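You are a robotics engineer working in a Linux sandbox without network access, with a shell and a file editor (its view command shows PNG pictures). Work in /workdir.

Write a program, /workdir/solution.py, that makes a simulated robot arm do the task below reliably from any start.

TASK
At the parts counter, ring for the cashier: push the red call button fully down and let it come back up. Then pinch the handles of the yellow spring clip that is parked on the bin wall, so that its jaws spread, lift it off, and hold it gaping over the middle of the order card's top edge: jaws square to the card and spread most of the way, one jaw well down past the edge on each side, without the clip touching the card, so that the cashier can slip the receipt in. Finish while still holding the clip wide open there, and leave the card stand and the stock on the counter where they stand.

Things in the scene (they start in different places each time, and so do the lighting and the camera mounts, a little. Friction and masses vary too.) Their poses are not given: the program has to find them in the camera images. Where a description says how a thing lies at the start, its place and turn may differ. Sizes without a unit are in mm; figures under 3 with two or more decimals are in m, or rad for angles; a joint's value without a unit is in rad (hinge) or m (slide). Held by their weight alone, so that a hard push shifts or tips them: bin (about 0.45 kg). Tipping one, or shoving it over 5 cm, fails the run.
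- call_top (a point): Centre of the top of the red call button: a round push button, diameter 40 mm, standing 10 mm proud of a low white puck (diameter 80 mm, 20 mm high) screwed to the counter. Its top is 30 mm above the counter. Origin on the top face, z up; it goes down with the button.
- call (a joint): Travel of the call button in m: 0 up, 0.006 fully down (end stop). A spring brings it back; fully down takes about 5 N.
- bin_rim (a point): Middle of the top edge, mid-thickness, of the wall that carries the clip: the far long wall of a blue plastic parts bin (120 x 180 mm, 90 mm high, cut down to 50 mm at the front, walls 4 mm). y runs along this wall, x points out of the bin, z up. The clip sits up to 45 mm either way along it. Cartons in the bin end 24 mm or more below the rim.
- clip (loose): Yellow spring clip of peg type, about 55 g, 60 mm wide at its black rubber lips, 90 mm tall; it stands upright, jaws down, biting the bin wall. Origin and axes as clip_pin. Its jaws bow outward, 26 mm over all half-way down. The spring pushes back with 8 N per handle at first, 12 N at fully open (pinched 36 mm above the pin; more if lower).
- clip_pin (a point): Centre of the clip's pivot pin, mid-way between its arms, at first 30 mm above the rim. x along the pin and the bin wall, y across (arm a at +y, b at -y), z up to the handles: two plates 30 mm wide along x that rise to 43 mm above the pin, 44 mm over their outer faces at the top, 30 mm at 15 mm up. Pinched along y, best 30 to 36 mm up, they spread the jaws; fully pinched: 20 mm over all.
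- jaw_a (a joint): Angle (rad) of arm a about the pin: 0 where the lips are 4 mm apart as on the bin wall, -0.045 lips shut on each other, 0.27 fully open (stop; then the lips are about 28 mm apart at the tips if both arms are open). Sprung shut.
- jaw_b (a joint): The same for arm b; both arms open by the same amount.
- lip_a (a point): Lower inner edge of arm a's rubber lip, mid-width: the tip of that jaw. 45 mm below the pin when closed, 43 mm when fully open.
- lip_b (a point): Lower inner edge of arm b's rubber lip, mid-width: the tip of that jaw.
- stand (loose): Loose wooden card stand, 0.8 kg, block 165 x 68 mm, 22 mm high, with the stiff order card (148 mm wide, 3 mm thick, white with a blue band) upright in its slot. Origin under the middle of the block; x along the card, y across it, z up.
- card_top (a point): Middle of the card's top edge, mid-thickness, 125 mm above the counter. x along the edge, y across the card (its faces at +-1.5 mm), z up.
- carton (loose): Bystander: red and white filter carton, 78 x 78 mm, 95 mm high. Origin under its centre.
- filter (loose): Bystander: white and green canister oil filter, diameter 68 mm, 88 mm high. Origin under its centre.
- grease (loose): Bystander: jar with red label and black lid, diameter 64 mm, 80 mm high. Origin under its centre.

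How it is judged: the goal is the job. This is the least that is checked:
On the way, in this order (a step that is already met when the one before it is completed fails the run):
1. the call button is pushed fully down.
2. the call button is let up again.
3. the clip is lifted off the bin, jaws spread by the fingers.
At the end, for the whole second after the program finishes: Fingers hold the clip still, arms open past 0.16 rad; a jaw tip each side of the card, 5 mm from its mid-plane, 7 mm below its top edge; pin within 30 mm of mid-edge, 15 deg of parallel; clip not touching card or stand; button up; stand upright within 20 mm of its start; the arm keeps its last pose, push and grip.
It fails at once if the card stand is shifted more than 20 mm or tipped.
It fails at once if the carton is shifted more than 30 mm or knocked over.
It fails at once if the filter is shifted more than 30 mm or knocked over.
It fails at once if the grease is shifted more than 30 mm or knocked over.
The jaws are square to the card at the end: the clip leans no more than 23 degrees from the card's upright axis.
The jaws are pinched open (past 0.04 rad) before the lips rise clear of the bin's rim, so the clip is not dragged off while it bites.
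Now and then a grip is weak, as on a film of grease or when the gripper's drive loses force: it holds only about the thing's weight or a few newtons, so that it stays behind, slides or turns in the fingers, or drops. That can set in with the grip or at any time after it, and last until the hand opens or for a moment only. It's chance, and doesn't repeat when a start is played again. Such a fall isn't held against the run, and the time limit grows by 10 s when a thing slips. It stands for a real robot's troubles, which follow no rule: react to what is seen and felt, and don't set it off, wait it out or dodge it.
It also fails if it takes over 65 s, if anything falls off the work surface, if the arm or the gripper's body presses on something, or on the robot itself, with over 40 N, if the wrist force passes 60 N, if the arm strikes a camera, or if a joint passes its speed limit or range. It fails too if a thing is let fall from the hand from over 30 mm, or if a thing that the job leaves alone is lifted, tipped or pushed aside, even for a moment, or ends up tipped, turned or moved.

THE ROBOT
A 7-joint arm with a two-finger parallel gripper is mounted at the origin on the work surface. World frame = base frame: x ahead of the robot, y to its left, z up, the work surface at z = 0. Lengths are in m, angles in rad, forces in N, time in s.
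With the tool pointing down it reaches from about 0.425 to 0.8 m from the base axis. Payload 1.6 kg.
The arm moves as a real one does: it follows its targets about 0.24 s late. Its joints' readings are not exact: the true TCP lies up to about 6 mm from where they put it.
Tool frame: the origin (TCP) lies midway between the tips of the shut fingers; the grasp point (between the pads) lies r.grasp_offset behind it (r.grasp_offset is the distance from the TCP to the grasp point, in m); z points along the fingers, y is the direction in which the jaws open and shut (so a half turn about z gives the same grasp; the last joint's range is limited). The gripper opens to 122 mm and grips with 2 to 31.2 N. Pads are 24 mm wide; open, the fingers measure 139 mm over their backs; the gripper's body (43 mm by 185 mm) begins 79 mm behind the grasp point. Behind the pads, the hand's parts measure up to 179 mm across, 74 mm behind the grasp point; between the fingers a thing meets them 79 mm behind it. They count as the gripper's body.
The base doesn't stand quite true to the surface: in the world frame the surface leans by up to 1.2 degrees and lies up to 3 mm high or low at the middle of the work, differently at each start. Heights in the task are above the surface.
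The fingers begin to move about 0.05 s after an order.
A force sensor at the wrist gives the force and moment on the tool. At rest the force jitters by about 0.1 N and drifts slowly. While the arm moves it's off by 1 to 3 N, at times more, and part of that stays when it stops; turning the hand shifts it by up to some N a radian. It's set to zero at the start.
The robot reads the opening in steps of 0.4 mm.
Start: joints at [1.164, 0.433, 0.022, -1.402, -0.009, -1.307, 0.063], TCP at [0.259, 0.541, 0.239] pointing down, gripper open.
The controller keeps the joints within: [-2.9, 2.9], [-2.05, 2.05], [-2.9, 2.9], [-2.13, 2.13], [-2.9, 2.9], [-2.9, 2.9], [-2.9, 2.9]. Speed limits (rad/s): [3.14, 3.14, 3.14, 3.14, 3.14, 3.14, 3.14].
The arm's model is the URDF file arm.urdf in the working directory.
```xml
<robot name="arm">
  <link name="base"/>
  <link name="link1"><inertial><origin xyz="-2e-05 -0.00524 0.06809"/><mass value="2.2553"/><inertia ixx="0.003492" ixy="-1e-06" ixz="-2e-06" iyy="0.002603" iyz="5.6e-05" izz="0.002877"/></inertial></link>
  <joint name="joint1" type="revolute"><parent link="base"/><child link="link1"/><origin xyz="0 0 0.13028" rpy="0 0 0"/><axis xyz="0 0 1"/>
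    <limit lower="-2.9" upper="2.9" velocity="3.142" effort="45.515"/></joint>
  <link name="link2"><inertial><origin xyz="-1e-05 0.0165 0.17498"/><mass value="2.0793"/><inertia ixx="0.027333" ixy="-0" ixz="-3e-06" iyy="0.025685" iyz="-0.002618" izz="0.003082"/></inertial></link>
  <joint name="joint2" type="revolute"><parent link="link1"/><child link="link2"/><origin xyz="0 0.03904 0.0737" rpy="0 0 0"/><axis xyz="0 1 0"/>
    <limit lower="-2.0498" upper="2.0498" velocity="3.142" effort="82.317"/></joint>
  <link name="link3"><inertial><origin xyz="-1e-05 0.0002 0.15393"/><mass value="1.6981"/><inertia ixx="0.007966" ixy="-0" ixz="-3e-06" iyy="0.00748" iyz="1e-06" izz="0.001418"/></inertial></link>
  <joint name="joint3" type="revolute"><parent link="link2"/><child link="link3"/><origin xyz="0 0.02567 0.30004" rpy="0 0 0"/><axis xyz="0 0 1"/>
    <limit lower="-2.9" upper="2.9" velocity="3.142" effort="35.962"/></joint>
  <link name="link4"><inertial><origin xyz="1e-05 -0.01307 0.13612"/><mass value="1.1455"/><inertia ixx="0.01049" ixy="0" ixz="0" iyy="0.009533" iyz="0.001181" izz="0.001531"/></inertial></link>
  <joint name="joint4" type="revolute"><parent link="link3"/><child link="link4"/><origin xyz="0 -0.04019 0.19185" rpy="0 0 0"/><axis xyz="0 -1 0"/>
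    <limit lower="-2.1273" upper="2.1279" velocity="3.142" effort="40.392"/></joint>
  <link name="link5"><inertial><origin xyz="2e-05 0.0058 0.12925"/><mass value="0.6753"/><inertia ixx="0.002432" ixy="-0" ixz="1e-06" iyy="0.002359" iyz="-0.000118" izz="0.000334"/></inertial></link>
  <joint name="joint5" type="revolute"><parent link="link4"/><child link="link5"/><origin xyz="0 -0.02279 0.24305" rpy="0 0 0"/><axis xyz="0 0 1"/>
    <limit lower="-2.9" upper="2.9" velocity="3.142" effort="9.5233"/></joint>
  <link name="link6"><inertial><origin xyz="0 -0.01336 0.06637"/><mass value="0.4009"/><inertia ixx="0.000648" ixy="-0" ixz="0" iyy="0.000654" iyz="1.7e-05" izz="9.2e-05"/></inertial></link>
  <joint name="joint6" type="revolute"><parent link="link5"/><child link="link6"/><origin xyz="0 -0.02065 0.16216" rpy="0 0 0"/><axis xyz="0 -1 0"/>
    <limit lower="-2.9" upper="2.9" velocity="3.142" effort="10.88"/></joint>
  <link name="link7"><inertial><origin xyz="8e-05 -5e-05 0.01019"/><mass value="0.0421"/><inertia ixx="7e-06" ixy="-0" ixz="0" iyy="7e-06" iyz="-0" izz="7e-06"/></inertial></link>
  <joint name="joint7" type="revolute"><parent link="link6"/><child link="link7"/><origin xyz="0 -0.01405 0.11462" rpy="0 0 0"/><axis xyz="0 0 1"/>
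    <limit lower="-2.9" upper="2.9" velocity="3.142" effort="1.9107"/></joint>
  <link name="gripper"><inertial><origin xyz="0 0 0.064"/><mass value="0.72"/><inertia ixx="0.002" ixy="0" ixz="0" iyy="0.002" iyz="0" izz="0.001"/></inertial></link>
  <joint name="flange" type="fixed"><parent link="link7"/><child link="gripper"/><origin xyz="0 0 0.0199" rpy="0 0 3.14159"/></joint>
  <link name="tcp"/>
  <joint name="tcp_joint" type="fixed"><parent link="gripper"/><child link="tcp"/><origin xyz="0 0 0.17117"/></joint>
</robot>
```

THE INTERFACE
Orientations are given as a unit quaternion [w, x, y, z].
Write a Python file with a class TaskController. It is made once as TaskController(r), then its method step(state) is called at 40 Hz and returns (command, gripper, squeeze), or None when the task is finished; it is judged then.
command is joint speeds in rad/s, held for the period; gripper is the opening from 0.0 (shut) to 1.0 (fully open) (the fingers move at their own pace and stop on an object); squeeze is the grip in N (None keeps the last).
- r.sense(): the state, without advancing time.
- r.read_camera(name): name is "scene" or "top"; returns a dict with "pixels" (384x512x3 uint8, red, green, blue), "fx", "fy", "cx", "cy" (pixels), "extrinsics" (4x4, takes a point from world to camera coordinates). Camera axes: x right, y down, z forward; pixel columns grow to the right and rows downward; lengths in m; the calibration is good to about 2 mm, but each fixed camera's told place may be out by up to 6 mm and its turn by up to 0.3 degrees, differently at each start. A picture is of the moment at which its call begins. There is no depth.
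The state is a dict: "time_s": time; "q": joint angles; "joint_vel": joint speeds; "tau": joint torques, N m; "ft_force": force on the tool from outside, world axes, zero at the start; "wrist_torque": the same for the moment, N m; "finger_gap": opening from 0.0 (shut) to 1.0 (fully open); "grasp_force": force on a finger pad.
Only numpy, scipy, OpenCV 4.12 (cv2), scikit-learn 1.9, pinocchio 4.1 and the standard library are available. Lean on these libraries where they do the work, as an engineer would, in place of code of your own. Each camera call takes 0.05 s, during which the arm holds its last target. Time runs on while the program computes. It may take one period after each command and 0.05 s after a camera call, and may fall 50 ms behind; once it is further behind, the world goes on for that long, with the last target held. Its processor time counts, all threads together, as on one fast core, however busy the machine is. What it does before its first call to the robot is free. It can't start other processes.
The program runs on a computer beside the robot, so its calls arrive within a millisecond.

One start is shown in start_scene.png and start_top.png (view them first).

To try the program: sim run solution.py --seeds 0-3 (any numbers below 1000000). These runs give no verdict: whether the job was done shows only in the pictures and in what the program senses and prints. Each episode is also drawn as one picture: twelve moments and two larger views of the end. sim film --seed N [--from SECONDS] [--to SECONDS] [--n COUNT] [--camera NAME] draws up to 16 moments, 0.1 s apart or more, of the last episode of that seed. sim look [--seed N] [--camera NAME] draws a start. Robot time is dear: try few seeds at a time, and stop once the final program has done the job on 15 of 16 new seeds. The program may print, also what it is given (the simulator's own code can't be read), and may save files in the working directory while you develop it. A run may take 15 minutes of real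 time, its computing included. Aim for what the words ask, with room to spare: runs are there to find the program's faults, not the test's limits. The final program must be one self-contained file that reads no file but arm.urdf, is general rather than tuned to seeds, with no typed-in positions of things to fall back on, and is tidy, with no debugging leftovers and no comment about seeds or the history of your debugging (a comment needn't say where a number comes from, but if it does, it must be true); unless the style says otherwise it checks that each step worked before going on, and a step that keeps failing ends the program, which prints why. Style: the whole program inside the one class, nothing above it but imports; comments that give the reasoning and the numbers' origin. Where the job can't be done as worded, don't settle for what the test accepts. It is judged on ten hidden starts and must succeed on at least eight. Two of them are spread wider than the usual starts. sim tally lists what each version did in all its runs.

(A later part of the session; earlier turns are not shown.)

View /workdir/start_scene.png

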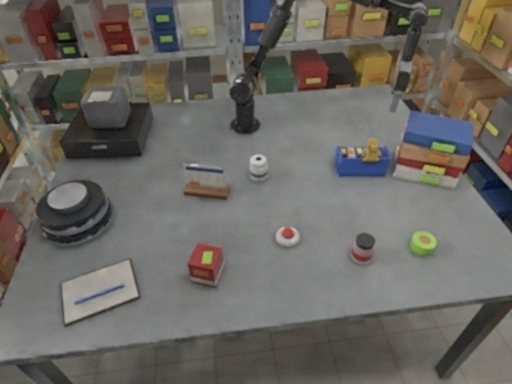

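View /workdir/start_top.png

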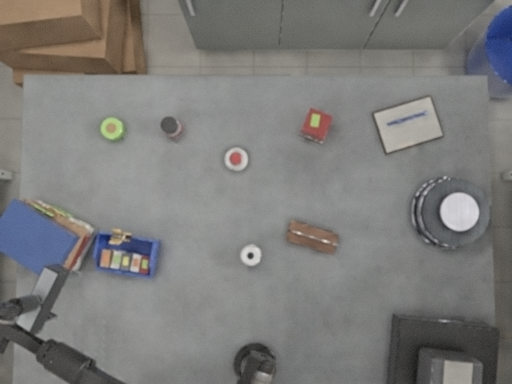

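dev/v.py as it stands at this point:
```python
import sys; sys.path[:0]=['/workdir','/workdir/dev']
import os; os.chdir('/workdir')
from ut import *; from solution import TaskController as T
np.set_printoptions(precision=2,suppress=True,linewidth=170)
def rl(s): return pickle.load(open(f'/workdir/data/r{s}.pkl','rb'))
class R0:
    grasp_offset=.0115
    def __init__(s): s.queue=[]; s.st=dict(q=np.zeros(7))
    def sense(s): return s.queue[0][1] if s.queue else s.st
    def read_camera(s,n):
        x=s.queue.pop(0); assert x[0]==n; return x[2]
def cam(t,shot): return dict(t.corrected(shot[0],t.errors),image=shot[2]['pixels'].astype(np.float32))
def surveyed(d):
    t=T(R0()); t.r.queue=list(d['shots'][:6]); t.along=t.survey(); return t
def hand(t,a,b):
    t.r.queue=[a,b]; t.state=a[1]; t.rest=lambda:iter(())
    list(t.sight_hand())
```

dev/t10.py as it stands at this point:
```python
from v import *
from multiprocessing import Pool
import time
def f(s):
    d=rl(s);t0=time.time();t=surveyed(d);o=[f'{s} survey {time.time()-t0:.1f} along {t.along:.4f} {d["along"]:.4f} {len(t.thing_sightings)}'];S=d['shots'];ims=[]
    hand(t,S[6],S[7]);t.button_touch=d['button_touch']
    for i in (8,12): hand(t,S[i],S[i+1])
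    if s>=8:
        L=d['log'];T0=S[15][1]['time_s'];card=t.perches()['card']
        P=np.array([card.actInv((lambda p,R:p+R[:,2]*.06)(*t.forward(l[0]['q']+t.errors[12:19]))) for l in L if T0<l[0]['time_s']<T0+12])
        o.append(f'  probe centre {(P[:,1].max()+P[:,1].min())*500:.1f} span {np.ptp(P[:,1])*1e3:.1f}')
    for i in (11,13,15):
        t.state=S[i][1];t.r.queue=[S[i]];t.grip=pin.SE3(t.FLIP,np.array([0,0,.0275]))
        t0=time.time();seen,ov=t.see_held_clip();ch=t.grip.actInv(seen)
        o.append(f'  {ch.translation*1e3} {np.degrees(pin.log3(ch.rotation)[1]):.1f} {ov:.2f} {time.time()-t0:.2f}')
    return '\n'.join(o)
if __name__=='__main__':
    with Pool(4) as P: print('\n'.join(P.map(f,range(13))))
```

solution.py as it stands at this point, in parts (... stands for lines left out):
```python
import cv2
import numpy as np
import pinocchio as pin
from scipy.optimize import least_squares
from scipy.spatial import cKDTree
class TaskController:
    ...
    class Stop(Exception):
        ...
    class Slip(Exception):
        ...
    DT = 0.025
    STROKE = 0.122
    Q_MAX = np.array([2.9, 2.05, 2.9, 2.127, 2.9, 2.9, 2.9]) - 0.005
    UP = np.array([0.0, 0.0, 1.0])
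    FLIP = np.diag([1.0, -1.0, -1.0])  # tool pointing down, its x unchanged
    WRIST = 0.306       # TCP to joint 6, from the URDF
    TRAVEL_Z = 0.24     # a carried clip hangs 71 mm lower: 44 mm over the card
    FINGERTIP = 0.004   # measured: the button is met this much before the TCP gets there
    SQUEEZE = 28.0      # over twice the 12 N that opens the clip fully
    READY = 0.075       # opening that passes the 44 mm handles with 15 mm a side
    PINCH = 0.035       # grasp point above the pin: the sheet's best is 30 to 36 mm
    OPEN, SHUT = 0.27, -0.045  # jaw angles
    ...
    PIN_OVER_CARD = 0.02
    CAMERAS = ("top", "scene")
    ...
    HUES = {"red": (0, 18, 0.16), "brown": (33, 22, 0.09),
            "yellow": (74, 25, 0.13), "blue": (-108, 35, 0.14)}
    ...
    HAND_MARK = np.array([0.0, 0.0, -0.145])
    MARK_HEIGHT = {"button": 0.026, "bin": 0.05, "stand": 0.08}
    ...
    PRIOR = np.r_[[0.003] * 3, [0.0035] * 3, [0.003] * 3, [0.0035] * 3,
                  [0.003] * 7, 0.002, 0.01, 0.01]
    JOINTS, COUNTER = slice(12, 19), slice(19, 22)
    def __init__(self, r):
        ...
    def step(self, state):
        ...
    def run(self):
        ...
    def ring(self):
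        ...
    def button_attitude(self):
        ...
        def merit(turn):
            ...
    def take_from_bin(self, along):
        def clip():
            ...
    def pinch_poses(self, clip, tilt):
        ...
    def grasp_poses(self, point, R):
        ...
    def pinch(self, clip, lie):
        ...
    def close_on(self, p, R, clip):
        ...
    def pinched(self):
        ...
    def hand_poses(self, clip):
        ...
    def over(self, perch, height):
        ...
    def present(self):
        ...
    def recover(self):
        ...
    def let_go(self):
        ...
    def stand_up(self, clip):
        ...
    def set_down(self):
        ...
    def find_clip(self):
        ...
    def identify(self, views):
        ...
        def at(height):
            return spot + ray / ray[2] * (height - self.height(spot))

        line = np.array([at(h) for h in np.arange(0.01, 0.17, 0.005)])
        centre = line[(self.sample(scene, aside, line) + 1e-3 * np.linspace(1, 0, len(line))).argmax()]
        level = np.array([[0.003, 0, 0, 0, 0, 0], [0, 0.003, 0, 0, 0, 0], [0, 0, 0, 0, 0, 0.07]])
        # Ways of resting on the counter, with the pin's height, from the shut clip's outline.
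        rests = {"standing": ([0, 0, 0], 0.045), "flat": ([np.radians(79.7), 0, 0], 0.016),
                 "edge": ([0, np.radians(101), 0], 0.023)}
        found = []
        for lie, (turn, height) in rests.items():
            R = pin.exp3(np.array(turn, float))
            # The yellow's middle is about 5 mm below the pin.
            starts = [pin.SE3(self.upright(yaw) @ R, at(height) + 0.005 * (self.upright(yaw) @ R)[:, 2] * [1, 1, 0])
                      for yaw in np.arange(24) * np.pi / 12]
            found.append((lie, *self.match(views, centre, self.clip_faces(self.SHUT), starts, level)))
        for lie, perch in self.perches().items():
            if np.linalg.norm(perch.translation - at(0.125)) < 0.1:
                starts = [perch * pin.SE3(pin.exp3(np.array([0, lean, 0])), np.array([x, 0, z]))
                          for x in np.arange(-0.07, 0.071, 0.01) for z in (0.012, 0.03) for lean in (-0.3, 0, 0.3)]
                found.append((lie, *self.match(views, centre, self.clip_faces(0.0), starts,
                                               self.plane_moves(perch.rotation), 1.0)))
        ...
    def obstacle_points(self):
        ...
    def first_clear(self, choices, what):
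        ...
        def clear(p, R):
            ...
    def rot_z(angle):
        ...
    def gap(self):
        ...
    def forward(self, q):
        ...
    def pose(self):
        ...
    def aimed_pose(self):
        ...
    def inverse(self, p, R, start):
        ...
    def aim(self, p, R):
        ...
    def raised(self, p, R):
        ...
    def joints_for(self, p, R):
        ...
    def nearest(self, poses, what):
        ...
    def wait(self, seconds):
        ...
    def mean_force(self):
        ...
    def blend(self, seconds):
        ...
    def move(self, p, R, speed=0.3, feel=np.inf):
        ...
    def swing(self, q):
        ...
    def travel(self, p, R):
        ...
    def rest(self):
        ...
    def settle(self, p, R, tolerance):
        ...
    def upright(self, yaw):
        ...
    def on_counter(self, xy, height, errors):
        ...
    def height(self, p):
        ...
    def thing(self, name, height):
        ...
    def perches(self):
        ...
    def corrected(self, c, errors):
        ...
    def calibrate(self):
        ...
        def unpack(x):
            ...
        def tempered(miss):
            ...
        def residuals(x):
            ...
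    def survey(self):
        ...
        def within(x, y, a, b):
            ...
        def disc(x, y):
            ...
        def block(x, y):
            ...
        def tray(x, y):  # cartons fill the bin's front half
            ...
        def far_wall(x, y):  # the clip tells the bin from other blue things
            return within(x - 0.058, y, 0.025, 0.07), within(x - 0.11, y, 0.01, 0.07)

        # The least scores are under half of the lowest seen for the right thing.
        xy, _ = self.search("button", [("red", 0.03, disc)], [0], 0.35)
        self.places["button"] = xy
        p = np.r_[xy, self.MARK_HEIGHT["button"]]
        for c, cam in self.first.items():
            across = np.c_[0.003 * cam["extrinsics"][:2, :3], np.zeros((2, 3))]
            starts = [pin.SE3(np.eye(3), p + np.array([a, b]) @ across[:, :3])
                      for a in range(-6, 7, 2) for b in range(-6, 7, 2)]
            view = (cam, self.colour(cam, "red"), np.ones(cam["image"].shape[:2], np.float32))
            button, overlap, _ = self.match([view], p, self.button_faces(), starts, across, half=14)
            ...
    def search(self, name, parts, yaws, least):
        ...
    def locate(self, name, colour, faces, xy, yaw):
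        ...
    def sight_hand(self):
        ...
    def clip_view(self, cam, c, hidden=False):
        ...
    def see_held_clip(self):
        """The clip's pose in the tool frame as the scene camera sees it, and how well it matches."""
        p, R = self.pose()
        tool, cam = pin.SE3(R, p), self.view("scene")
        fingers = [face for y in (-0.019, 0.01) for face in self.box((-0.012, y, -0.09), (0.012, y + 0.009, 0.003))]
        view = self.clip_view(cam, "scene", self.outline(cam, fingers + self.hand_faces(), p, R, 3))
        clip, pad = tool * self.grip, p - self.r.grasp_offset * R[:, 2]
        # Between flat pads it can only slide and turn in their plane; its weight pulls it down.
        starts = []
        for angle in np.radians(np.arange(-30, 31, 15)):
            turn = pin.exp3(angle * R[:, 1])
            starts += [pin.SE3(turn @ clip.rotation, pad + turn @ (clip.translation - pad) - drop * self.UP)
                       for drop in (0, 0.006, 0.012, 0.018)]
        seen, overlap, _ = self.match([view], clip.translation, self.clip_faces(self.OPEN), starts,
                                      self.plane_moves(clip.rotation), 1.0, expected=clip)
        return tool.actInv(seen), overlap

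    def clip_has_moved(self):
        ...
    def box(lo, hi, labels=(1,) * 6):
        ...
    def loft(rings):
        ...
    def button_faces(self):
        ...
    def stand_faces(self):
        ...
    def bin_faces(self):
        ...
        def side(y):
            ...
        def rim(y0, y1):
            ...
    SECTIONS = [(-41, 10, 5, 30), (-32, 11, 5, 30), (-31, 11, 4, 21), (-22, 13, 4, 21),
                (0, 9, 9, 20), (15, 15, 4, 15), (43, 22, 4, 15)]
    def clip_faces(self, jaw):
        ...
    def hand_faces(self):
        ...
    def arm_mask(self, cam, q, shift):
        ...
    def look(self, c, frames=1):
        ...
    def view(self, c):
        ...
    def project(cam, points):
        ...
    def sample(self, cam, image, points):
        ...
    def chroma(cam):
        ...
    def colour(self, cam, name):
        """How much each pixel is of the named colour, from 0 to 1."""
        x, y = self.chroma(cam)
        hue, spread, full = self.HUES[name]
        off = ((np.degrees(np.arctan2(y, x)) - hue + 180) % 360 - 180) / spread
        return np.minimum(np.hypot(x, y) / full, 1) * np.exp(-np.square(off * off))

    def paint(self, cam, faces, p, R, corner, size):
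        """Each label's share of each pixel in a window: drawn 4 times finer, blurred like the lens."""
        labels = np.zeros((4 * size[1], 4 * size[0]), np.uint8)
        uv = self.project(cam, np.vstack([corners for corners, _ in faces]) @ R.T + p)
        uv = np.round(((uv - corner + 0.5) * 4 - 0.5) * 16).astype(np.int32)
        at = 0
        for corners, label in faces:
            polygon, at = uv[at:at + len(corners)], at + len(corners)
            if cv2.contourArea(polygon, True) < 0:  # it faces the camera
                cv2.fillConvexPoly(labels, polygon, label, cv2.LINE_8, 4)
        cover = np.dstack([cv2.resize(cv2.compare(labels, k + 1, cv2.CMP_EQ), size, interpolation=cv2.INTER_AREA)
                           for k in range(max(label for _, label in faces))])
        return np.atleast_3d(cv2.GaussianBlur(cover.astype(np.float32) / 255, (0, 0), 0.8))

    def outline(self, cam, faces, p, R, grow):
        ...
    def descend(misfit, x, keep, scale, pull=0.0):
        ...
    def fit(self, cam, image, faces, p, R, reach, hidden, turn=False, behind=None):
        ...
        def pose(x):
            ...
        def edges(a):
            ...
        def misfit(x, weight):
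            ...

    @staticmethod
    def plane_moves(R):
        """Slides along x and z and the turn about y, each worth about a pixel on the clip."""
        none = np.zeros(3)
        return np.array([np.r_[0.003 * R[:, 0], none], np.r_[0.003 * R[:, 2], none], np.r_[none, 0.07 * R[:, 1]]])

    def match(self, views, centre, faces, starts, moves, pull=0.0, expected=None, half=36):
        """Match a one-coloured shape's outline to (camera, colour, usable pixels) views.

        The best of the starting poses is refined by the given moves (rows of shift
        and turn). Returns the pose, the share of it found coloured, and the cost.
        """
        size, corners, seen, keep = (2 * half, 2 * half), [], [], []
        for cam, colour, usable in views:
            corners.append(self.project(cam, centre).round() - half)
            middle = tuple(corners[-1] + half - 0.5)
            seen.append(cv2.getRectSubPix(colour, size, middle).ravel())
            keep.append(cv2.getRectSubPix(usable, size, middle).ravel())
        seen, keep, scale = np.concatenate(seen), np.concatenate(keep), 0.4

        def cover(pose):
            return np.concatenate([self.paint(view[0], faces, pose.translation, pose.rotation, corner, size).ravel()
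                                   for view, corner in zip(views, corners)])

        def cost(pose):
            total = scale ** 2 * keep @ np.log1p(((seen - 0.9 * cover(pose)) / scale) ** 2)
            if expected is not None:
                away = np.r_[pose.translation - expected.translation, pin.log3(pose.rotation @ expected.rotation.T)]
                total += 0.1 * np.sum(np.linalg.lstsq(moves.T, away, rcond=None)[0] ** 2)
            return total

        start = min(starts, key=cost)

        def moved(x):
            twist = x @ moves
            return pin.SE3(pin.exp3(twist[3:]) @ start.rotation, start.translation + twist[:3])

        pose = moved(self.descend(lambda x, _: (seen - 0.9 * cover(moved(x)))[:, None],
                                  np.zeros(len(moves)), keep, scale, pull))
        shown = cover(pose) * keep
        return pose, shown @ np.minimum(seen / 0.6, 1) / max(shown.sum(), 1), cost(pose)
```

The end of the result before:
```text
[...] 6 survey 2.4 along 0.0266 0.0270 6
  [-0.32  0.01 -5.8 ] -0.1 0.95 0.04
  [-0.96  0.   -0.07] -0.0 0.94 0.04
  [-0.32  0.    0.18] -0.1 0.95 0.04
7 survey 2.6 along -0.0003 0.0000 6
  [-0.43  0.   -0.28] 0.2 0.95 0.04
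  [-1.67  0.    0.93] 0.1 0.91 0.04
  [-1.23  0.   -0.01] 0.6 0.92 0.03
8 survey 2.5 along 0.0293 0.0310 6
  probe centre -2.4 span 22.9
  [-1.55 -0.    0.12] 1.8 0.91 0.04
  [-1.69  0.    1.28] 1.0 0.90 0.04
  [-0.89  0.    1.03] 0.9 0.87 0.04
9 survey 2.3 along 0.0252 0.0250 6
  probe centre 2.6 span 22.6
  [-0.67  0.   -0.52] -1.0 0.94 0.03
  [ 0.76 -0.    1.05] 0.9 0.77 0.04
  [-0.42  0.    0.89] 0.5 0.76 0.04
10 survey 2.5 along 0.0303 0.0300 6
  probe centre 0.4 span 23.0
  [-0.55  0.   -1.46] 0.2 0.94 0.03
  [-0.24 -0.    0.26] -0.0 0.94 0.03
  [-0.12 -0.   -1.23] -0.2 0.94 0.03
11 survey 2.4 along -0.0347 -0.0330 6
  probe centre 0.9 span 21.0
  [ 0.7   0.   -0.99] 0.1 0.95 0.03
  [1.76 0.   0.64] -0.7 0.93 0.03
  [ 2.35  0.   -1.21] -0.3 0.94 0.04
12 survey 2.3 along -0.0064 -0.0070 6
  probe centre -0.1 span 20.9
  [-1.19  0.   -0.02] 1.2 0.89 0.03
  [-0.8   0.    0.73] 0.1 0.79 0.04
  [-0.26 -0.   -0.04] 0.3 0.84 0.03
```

```bash
cd /workdir/dev; cat > t11.py <<'E'
from v import *
ims=[]
for s,i in ((1,15),(5,11),(5,15),(6,11),(3,13)):
    d=rl(s);t=surveyed(d);t.errors=d['errors'];S=d['shots']
    t.state=S[i][1];t.r.queue=[S[i]];t.grip=pin.SE3(t.FLIP,np.array([0,0,.0275]))
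    om=t.match;V=[]
    t.match=lambda views,*a,**k:(V.append(views[0]),om(views,*a,**k))[1]
    seen,ov=t.see_held_clip();c,y,k=V[0];p,R=t.pose();X=pin.SE3(R,p)*t.grip
    uv=proj(c,X.translation)
    ims.append(np.vstack([crop(c['image'],uv,24,8),crop(np.dstack([y*255,y*255,(1-k)*255]),uv,24,8,cv2.INTER_NEAREST),overlay(t,c,t.clip_faces(.27),X.translation,X.rotation,24,8)]))
save('t.png',np.hstack(ims))
E
OMP_NUM_THREADS=1 python t11.py
```

View /workdir/pics/t.png

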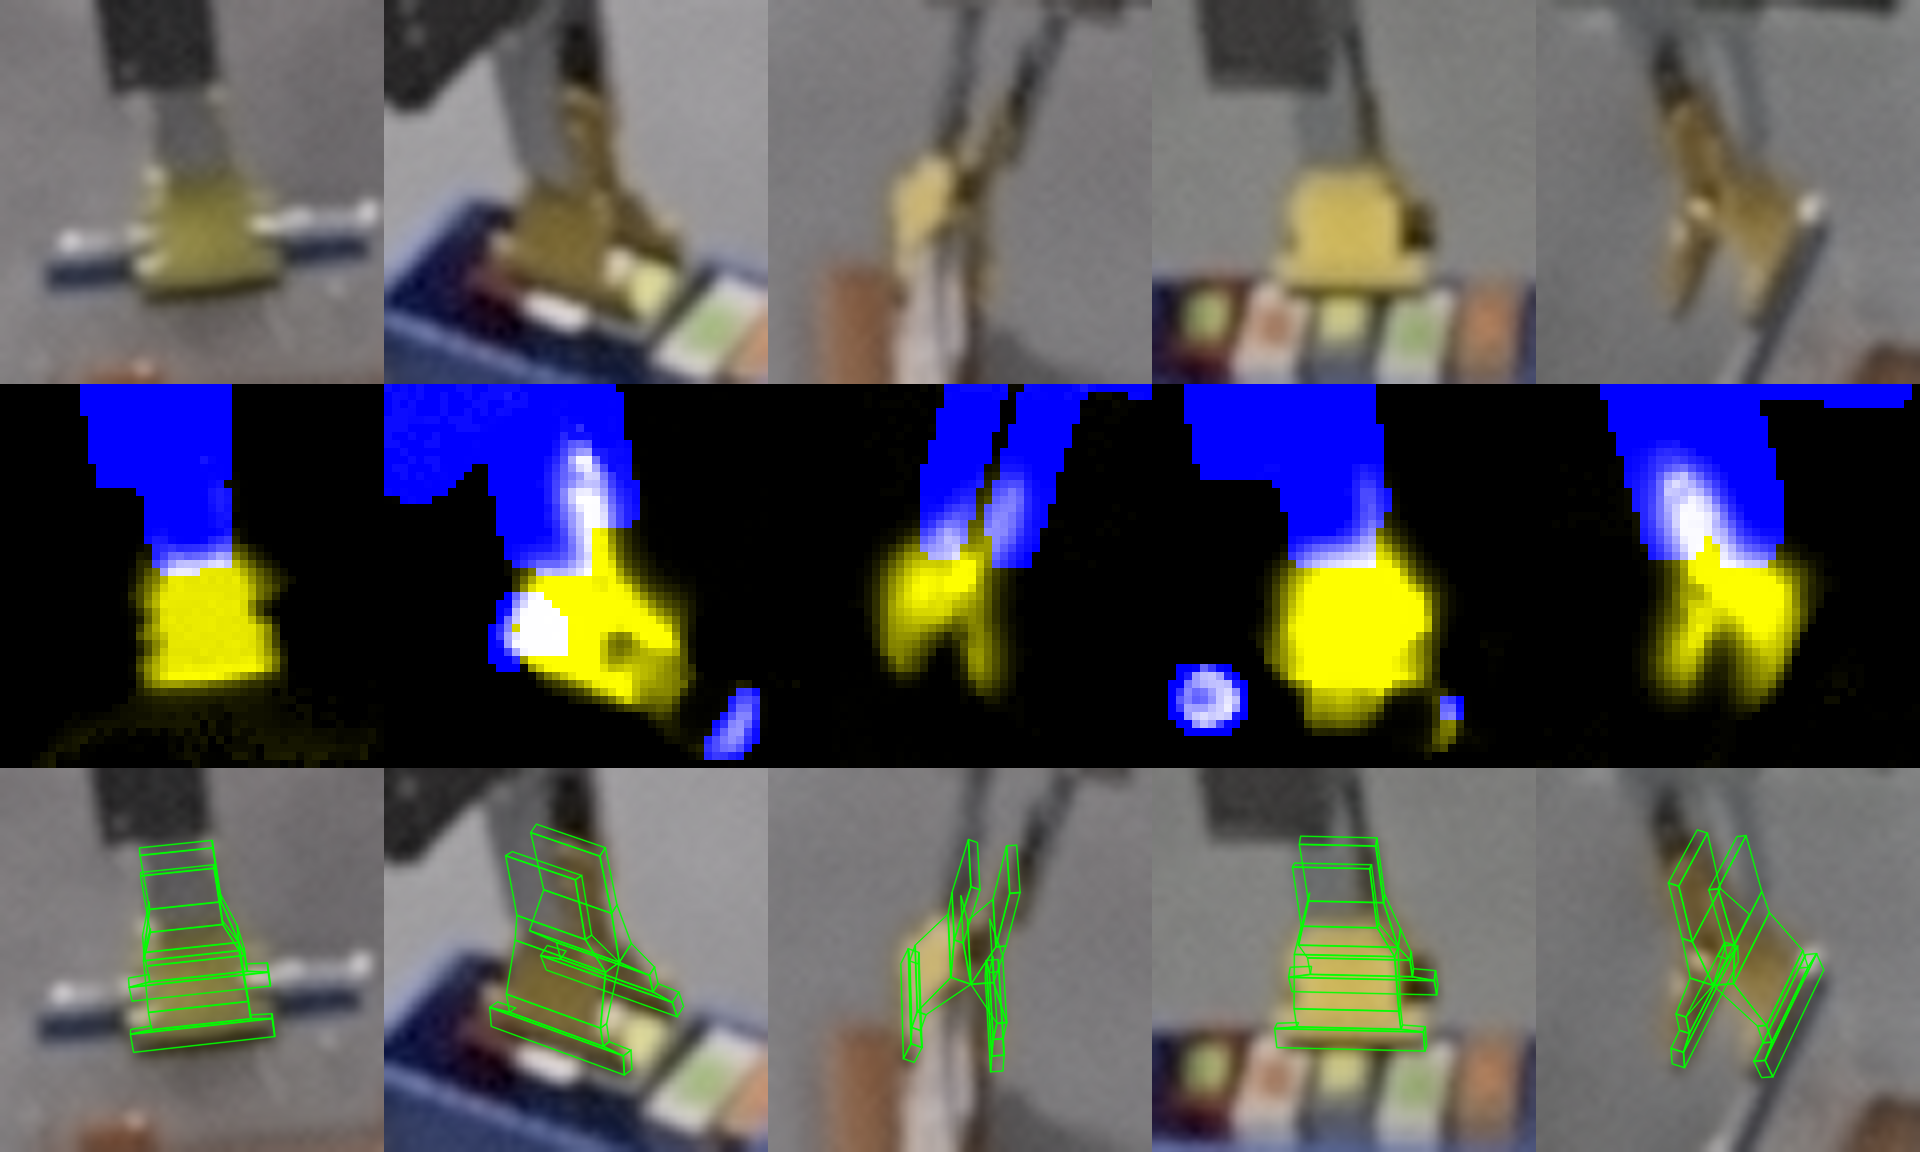

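```bash
cd /workdir; python - <<'E'
s=open('solution.py').read()
def rep(a,b):
    global s
    assert a in s,a
    s=s.replace(a,b)
a=s.index('        clip, pad = tool * self.grip');b=s.index('        return tool.actInv(seen), overlap')
s=s[:a]+'''        # Between flat pads it can only slide, mostly down, and turn about them.
        clip = tool * self.grip
        moves = self.plane_moves(clip.rotation)
        moves[2, :3] = np.cross(moves[2, 3:], clip.translation - p + self.r.grasp_offset * R[:, 2])
        tries = [(0, down, turn) for down in (0, -2, -4, -6) for turn in range(-8, 9, 2)]
        seen, overlap, _ = self.match([view], clip.translation, self.clip_faces(self.OPEN), [clip],
                                      moves, tries, pull=[1.5, 0.3, 0.3])
'''+s[b:]
a=s.index('    def match(')
s=s[:a]+'''    def match(self, views, centre, faces, poses, moves, tries=((0,),), pull=0.0, half=36):
        """Match a one-coloured shape's outline to (camera, colour, usable pixels) views.

        Each pose is tried with each mix of the moves (rows of shift and turn), and
        the best is refined; pull is the cost of a move where the picture says little.
        Returns the pose, the share of the outline found coloured, and the cost.
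        """
        size, corners, seen, keep = (2 * half, 2 * half), [], [], []
        for cam, colour, usable in views:
            corners.append(self.project(cam, centre).round() - half)
            middle = tuple(corners[-1] + half - 0.5)
            seen.append(cv2.getRectSubPix(colour, size, middle).ravel())
            keep.append(cv2.getRectSubPix(usable, size, middle).ravel())
        seen, keep, scale = np.concatenate(seen), np.concatenate(keep), 0.4

        def moved(pose, x):
            twist = x @ moves
            return pin.SE3(pin.exp3(twist[3:]) @ pose.rotation, pose.translation + twist[:3])

        def cover(pose):
            # Colour is more blurred than brightness in these pictures.
            return np.concatenate([self.paint(view[0], faces, pose.translation, pose.rotation, at, size, 1.2).ravel()
                                   for view, at in zip(views, corners)])

        def misfit(pose, x):
            return seen - 0.9 * cover(moved(pose, x))

        def cost(pose, x):
            return scale ** 2 * keep @ np.log1p((misfit(pose, x) / scale) ** 2) + np.sum(pull * x * x)

        pose, x = min(((pose, np.zeros(len(moves)) + x) for pose in poses for x in tries), key=lambda t: cost(*t))
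        x = self.descend(lambda x, _: misfit(pose, x)[:, None], x, keep, scale, np.array(pull))
        shown = cover(moved(pose, x)) * keep
        return moved(pose, x), shown @ np.minimum(seen / 0.6, 1) / max(shown.sum(), 1), cost(pose, x)
'''
rep("def paint(self, cam, faces, p, R, corner, size):","def paint(self, cam, faces, p, R, corner, size, blur=0.8):")
rep("/ 255, (0, 0), 0.8))","/ 255, (0, 0), blur))")
rep('''            starts = [pin.SE3(np.eye(3), p + np.array([a, b]) @ across[:, :3])
                      for a in range(-6, 7, 2) for b in range(-6, 7, 2)]
''','''            tries = [(a, b) for a in range(-6, 7, 2) for b in range(-6, 7, 2)]
''')
rep("self.match([view], p, self.button_faces(), starts, across, half=14)","self.match([view], p, self.button_faces(), [pin.SE3(np.eye(3), p)],\n                                            across, tries, half=14)")
rep("self.plane_moves(perch.rotation), 1.0)))","self.plane_moves(perch.rotation), pull=0.3)))")
open('solution.py','w').write(s)
E
cd dev; python - <<'E'
s=open('t10.py').read()
s=s.replace("""        o.append(f'  {ch""","""        ex=''
        for dz,an in ((.009,0),(0,.3)):
            t.r.queue=[S[i]];G=t.grip.copy();pad=pin.SE3(np.eye(3),np.array([0,0,-.0115]));t.grip=pad*pin.SE3(pin.exp3(np.array([0,an,0.])),np.array([0,0,-dz]))*pad.inverse()*G
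            c2=t.grip.actInv(t.see_held_clip()[0]);t.grip=G;ex+=f' | {c2.translation[[0,2]]*1e3} {np.degrees(pin.log3(c2.rotation)[1]):.1f}'
        o.append(f'  {ch""").replace("{time.time()-t0:.2f}')","'+ex)")
open('t10.py','w').write(s)
E
OMP_NUM_THREADS=1 python t10.py
```

```text
0 survey 2.3 along 0.0200 0.0200 6
  [ 0.93  0.   -2.58] -1.5 0.93  | [ 0.73 -8.19] -2.0 | [-10.95  -0.43] 13.4
  [0.22 0.   0.89] -0.4 0.93  | [ 0.11 -6.85] -0.4 | [-10.83   2.29] 13.9
  [ 0.17 -0.   -0.79] -0.5 0.91  | [ 0.14 -7.83] -0.1 | [-11.22   0.97] 14.2
1 survey 2.4 along -0.0181 -0.0160 6
  [ 0.23 -0.   -0.04] -0.7 0.94  | [ 0.12 -7.03] -1.4 | [-11.24   1.58] 14.4
  [-0.12  0.    0.79] -0.4 0.91  | [-0.13 -6.9 ] -0.6 | [-11.4    2.34] 15.1
  [ 0.01 -0.   -3.41] 0.1 0.87  | [  0.03 -10.36] -0.2 | [-12.06  -1.43] 15.6
2 survey 2.3 along -0.0071 -0.0070 6
  [-0.14  0.   -2.21] 0.3 0.93  | [ -0.16 -10.05] 0.7 | [-11.94   0.25] 14.6
  [0.06 0.   0.56] 0.2 0.90  | [-0.44 -5.78] 0.3 | [-10.86   2.61] 14.0
  [-0.64 -0.   -0.71] 1.3 0.90  | [-0.69 -7.34] 0.9 | [-11.58   0.53] 14.7
3 survey 2.2 along 0.0222 0.0220 6
  [ 1.2  -0.   -0.53] -0.5 0.90  | [ 1.18 -7.99] -0.7 | [-10.54   0.47] 15.1
  [ 3.1 -0.   5.7] -4.2 0.86  | [ 3.12 -1.25] -5.1 | [-5.82  6.58] 7.5
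  [2.23 0.   3.8 ] -2.8 0.84  | [ 2.49 -1.8 ] -3.8 | [-7.11  5.53] 9.2
4 survey 3.0 along 0.0443 0.0430 6
  [ 0.58  0.   -0.22] -1.6 0.92  | [ 0.47 -7.12] -1.6 | [-10.85   1.21] 13.4
  [-1.25  0.   -0.64] 2.4 0.92  | [-1.12 -7.78] 2.2 | [-12.11   1.46] 16.2
  [-0.71 -0.   -0.91] 1.4 0.89  | [-0.39 -7.93] 1.3 | [-11.76   1.04] 15.0
5 survey 2.5 along 0.0387 0.0390 6
  [-0.47  0.   -3.1 ] 0.0 0.88  | [-0.12 -9.87] 0.1 | [-11.01  -1.45] 13.6
  [ 4.44 -0.   -3.72] -6.1 0.86  | [ 1.33 -7.39] -3.1 | [-5.49 -6.08] 6.6
  [ 4.03  0.   -2.67] -5.6 0.82  | [ 1.65 -6.83] -3.5 | [-5.52 -5.21] 6.7
6 survey 2.3 along 0.0266 0.0270 6
  [-0.14  0.   -4.54] -0.3 0.94  | [ -0.21 -10.27] -0.6 | [-12.28  -1.48] 15.5
  [-1.66 -0.    0.37] 1.5 0.92  | [-1.67 -6.69] 2.4 | [-12.17   2.48] 15.0
  [-0.36 -0.   -0.21] 0.5 0.93  | [-0.79 -6.62] 0.6 | [-10.67   1.33] 13.4
7 survey 2.4 along -0.0002 0.0000 6
  [-0.5  -0.   -1.12] 0.8 0.94  | [-0.41 -7.55] 0.7 | [-11.49   0.25] 14.5
  [-2.48 -0.    1.33] 2.3 0.89  | [-2.42 -5.79] 2.5 | [-12.73   3.6 ] 16.7
  [-1.89  0.   -0.24] 2.1 0.89  | [-1.97 -7.18] 2.4 | [-12.5    1.14] 15.9
8 survey 2.5 along 0.0294 0.0310 6
  probe centre -2.4 span 22.9
  [-3.03  0.    0.44] 3.6 0.89  | [-3.57 -5.06] 5.1 | [-12.59   2.13] 16.1
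  [-3.5  -0.    0.93] 4.4 0.89  | [-2.15 -4.73] 3.8 | [-10.93   4.27] 14.5
  [-2.48  0.    0.88] 3.2 0.85  | [-0.57 -3.97] 2.6 | [-9.73  4.26] 12.7
9 survey 2.3 along 0.0252 0.0250 6
  probe centre 2.6 span 22.6
  [-0.27  0.   -1.25] -0.2 0.91  | [-0.11 -8.04] -0.1 | [-11.88   0.29] 15.2
  [-2.06 -0.    3.99] 3.1 0.75  | [-3.21 -1.16] 4.8 | [-7.85  2.25] 9.9
  [-2.35  0.    2.93] 3.0 0.75  | [-4.19 -1.17] 6.2 | [-7.48  1.78] 9.0
10 survey 2.6 along 0.0302 0.0300 6
  probe centre 0.4 span 23.0
  [-0.19 -0.   -1.84] 0.4 0.91  | [-0.36 -8.64] 0.7 | [-11.25  -0.56] 14.1
  [-0.14 -0.    0.32] -0.1 0.92  | [-0.14 -7.33] 0.2 | [-11.59   1.59] 15.8
  [-0.03  0.   -2.66] -0.3 0.92  | [-0.04 -9.49] -0.3 | [-11.89  -0.49] 15.3
11 survey 2.5 along -0.0343 -0.0330 6
  probe centre 0.9 span 21.0
  [ 0.77  0.   -0.92] -0.5 0.92  | [ 0.73 -7.87] -0.4 | [-10.87   0.4 ] 14.5
  [2.51 0.   0.7 ] -3.1 0.90  | [ 2.64 -6.54] -2.7 | [-8.15  1.79] 11.0
  [ 2.84  0.   -1.47] -3.1 0.92  | [ 2.74 -7.82] -4.1 | [-7.93 -0.97] 10.3
12 survey 2.4 along -0.0062 -0.0070 6
  probe centre -0.1 span 20.9
  [-1.47 -0.    0.05] 1.8 0.87  | [-1.12 -6.8 ] 2.0 | [-12.33   2.35] 16.1
  [-0.84  0.    0.54] 1.0 0.77  | [ 1.84 -2.95] -2.6 | [-3.2   4.92] 3.8
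  [-0.81  0.   -0.57] 0.9 0.81  | [ 2.41 -2.78] -3.7 | [-3.39  3.53] 4.3
```

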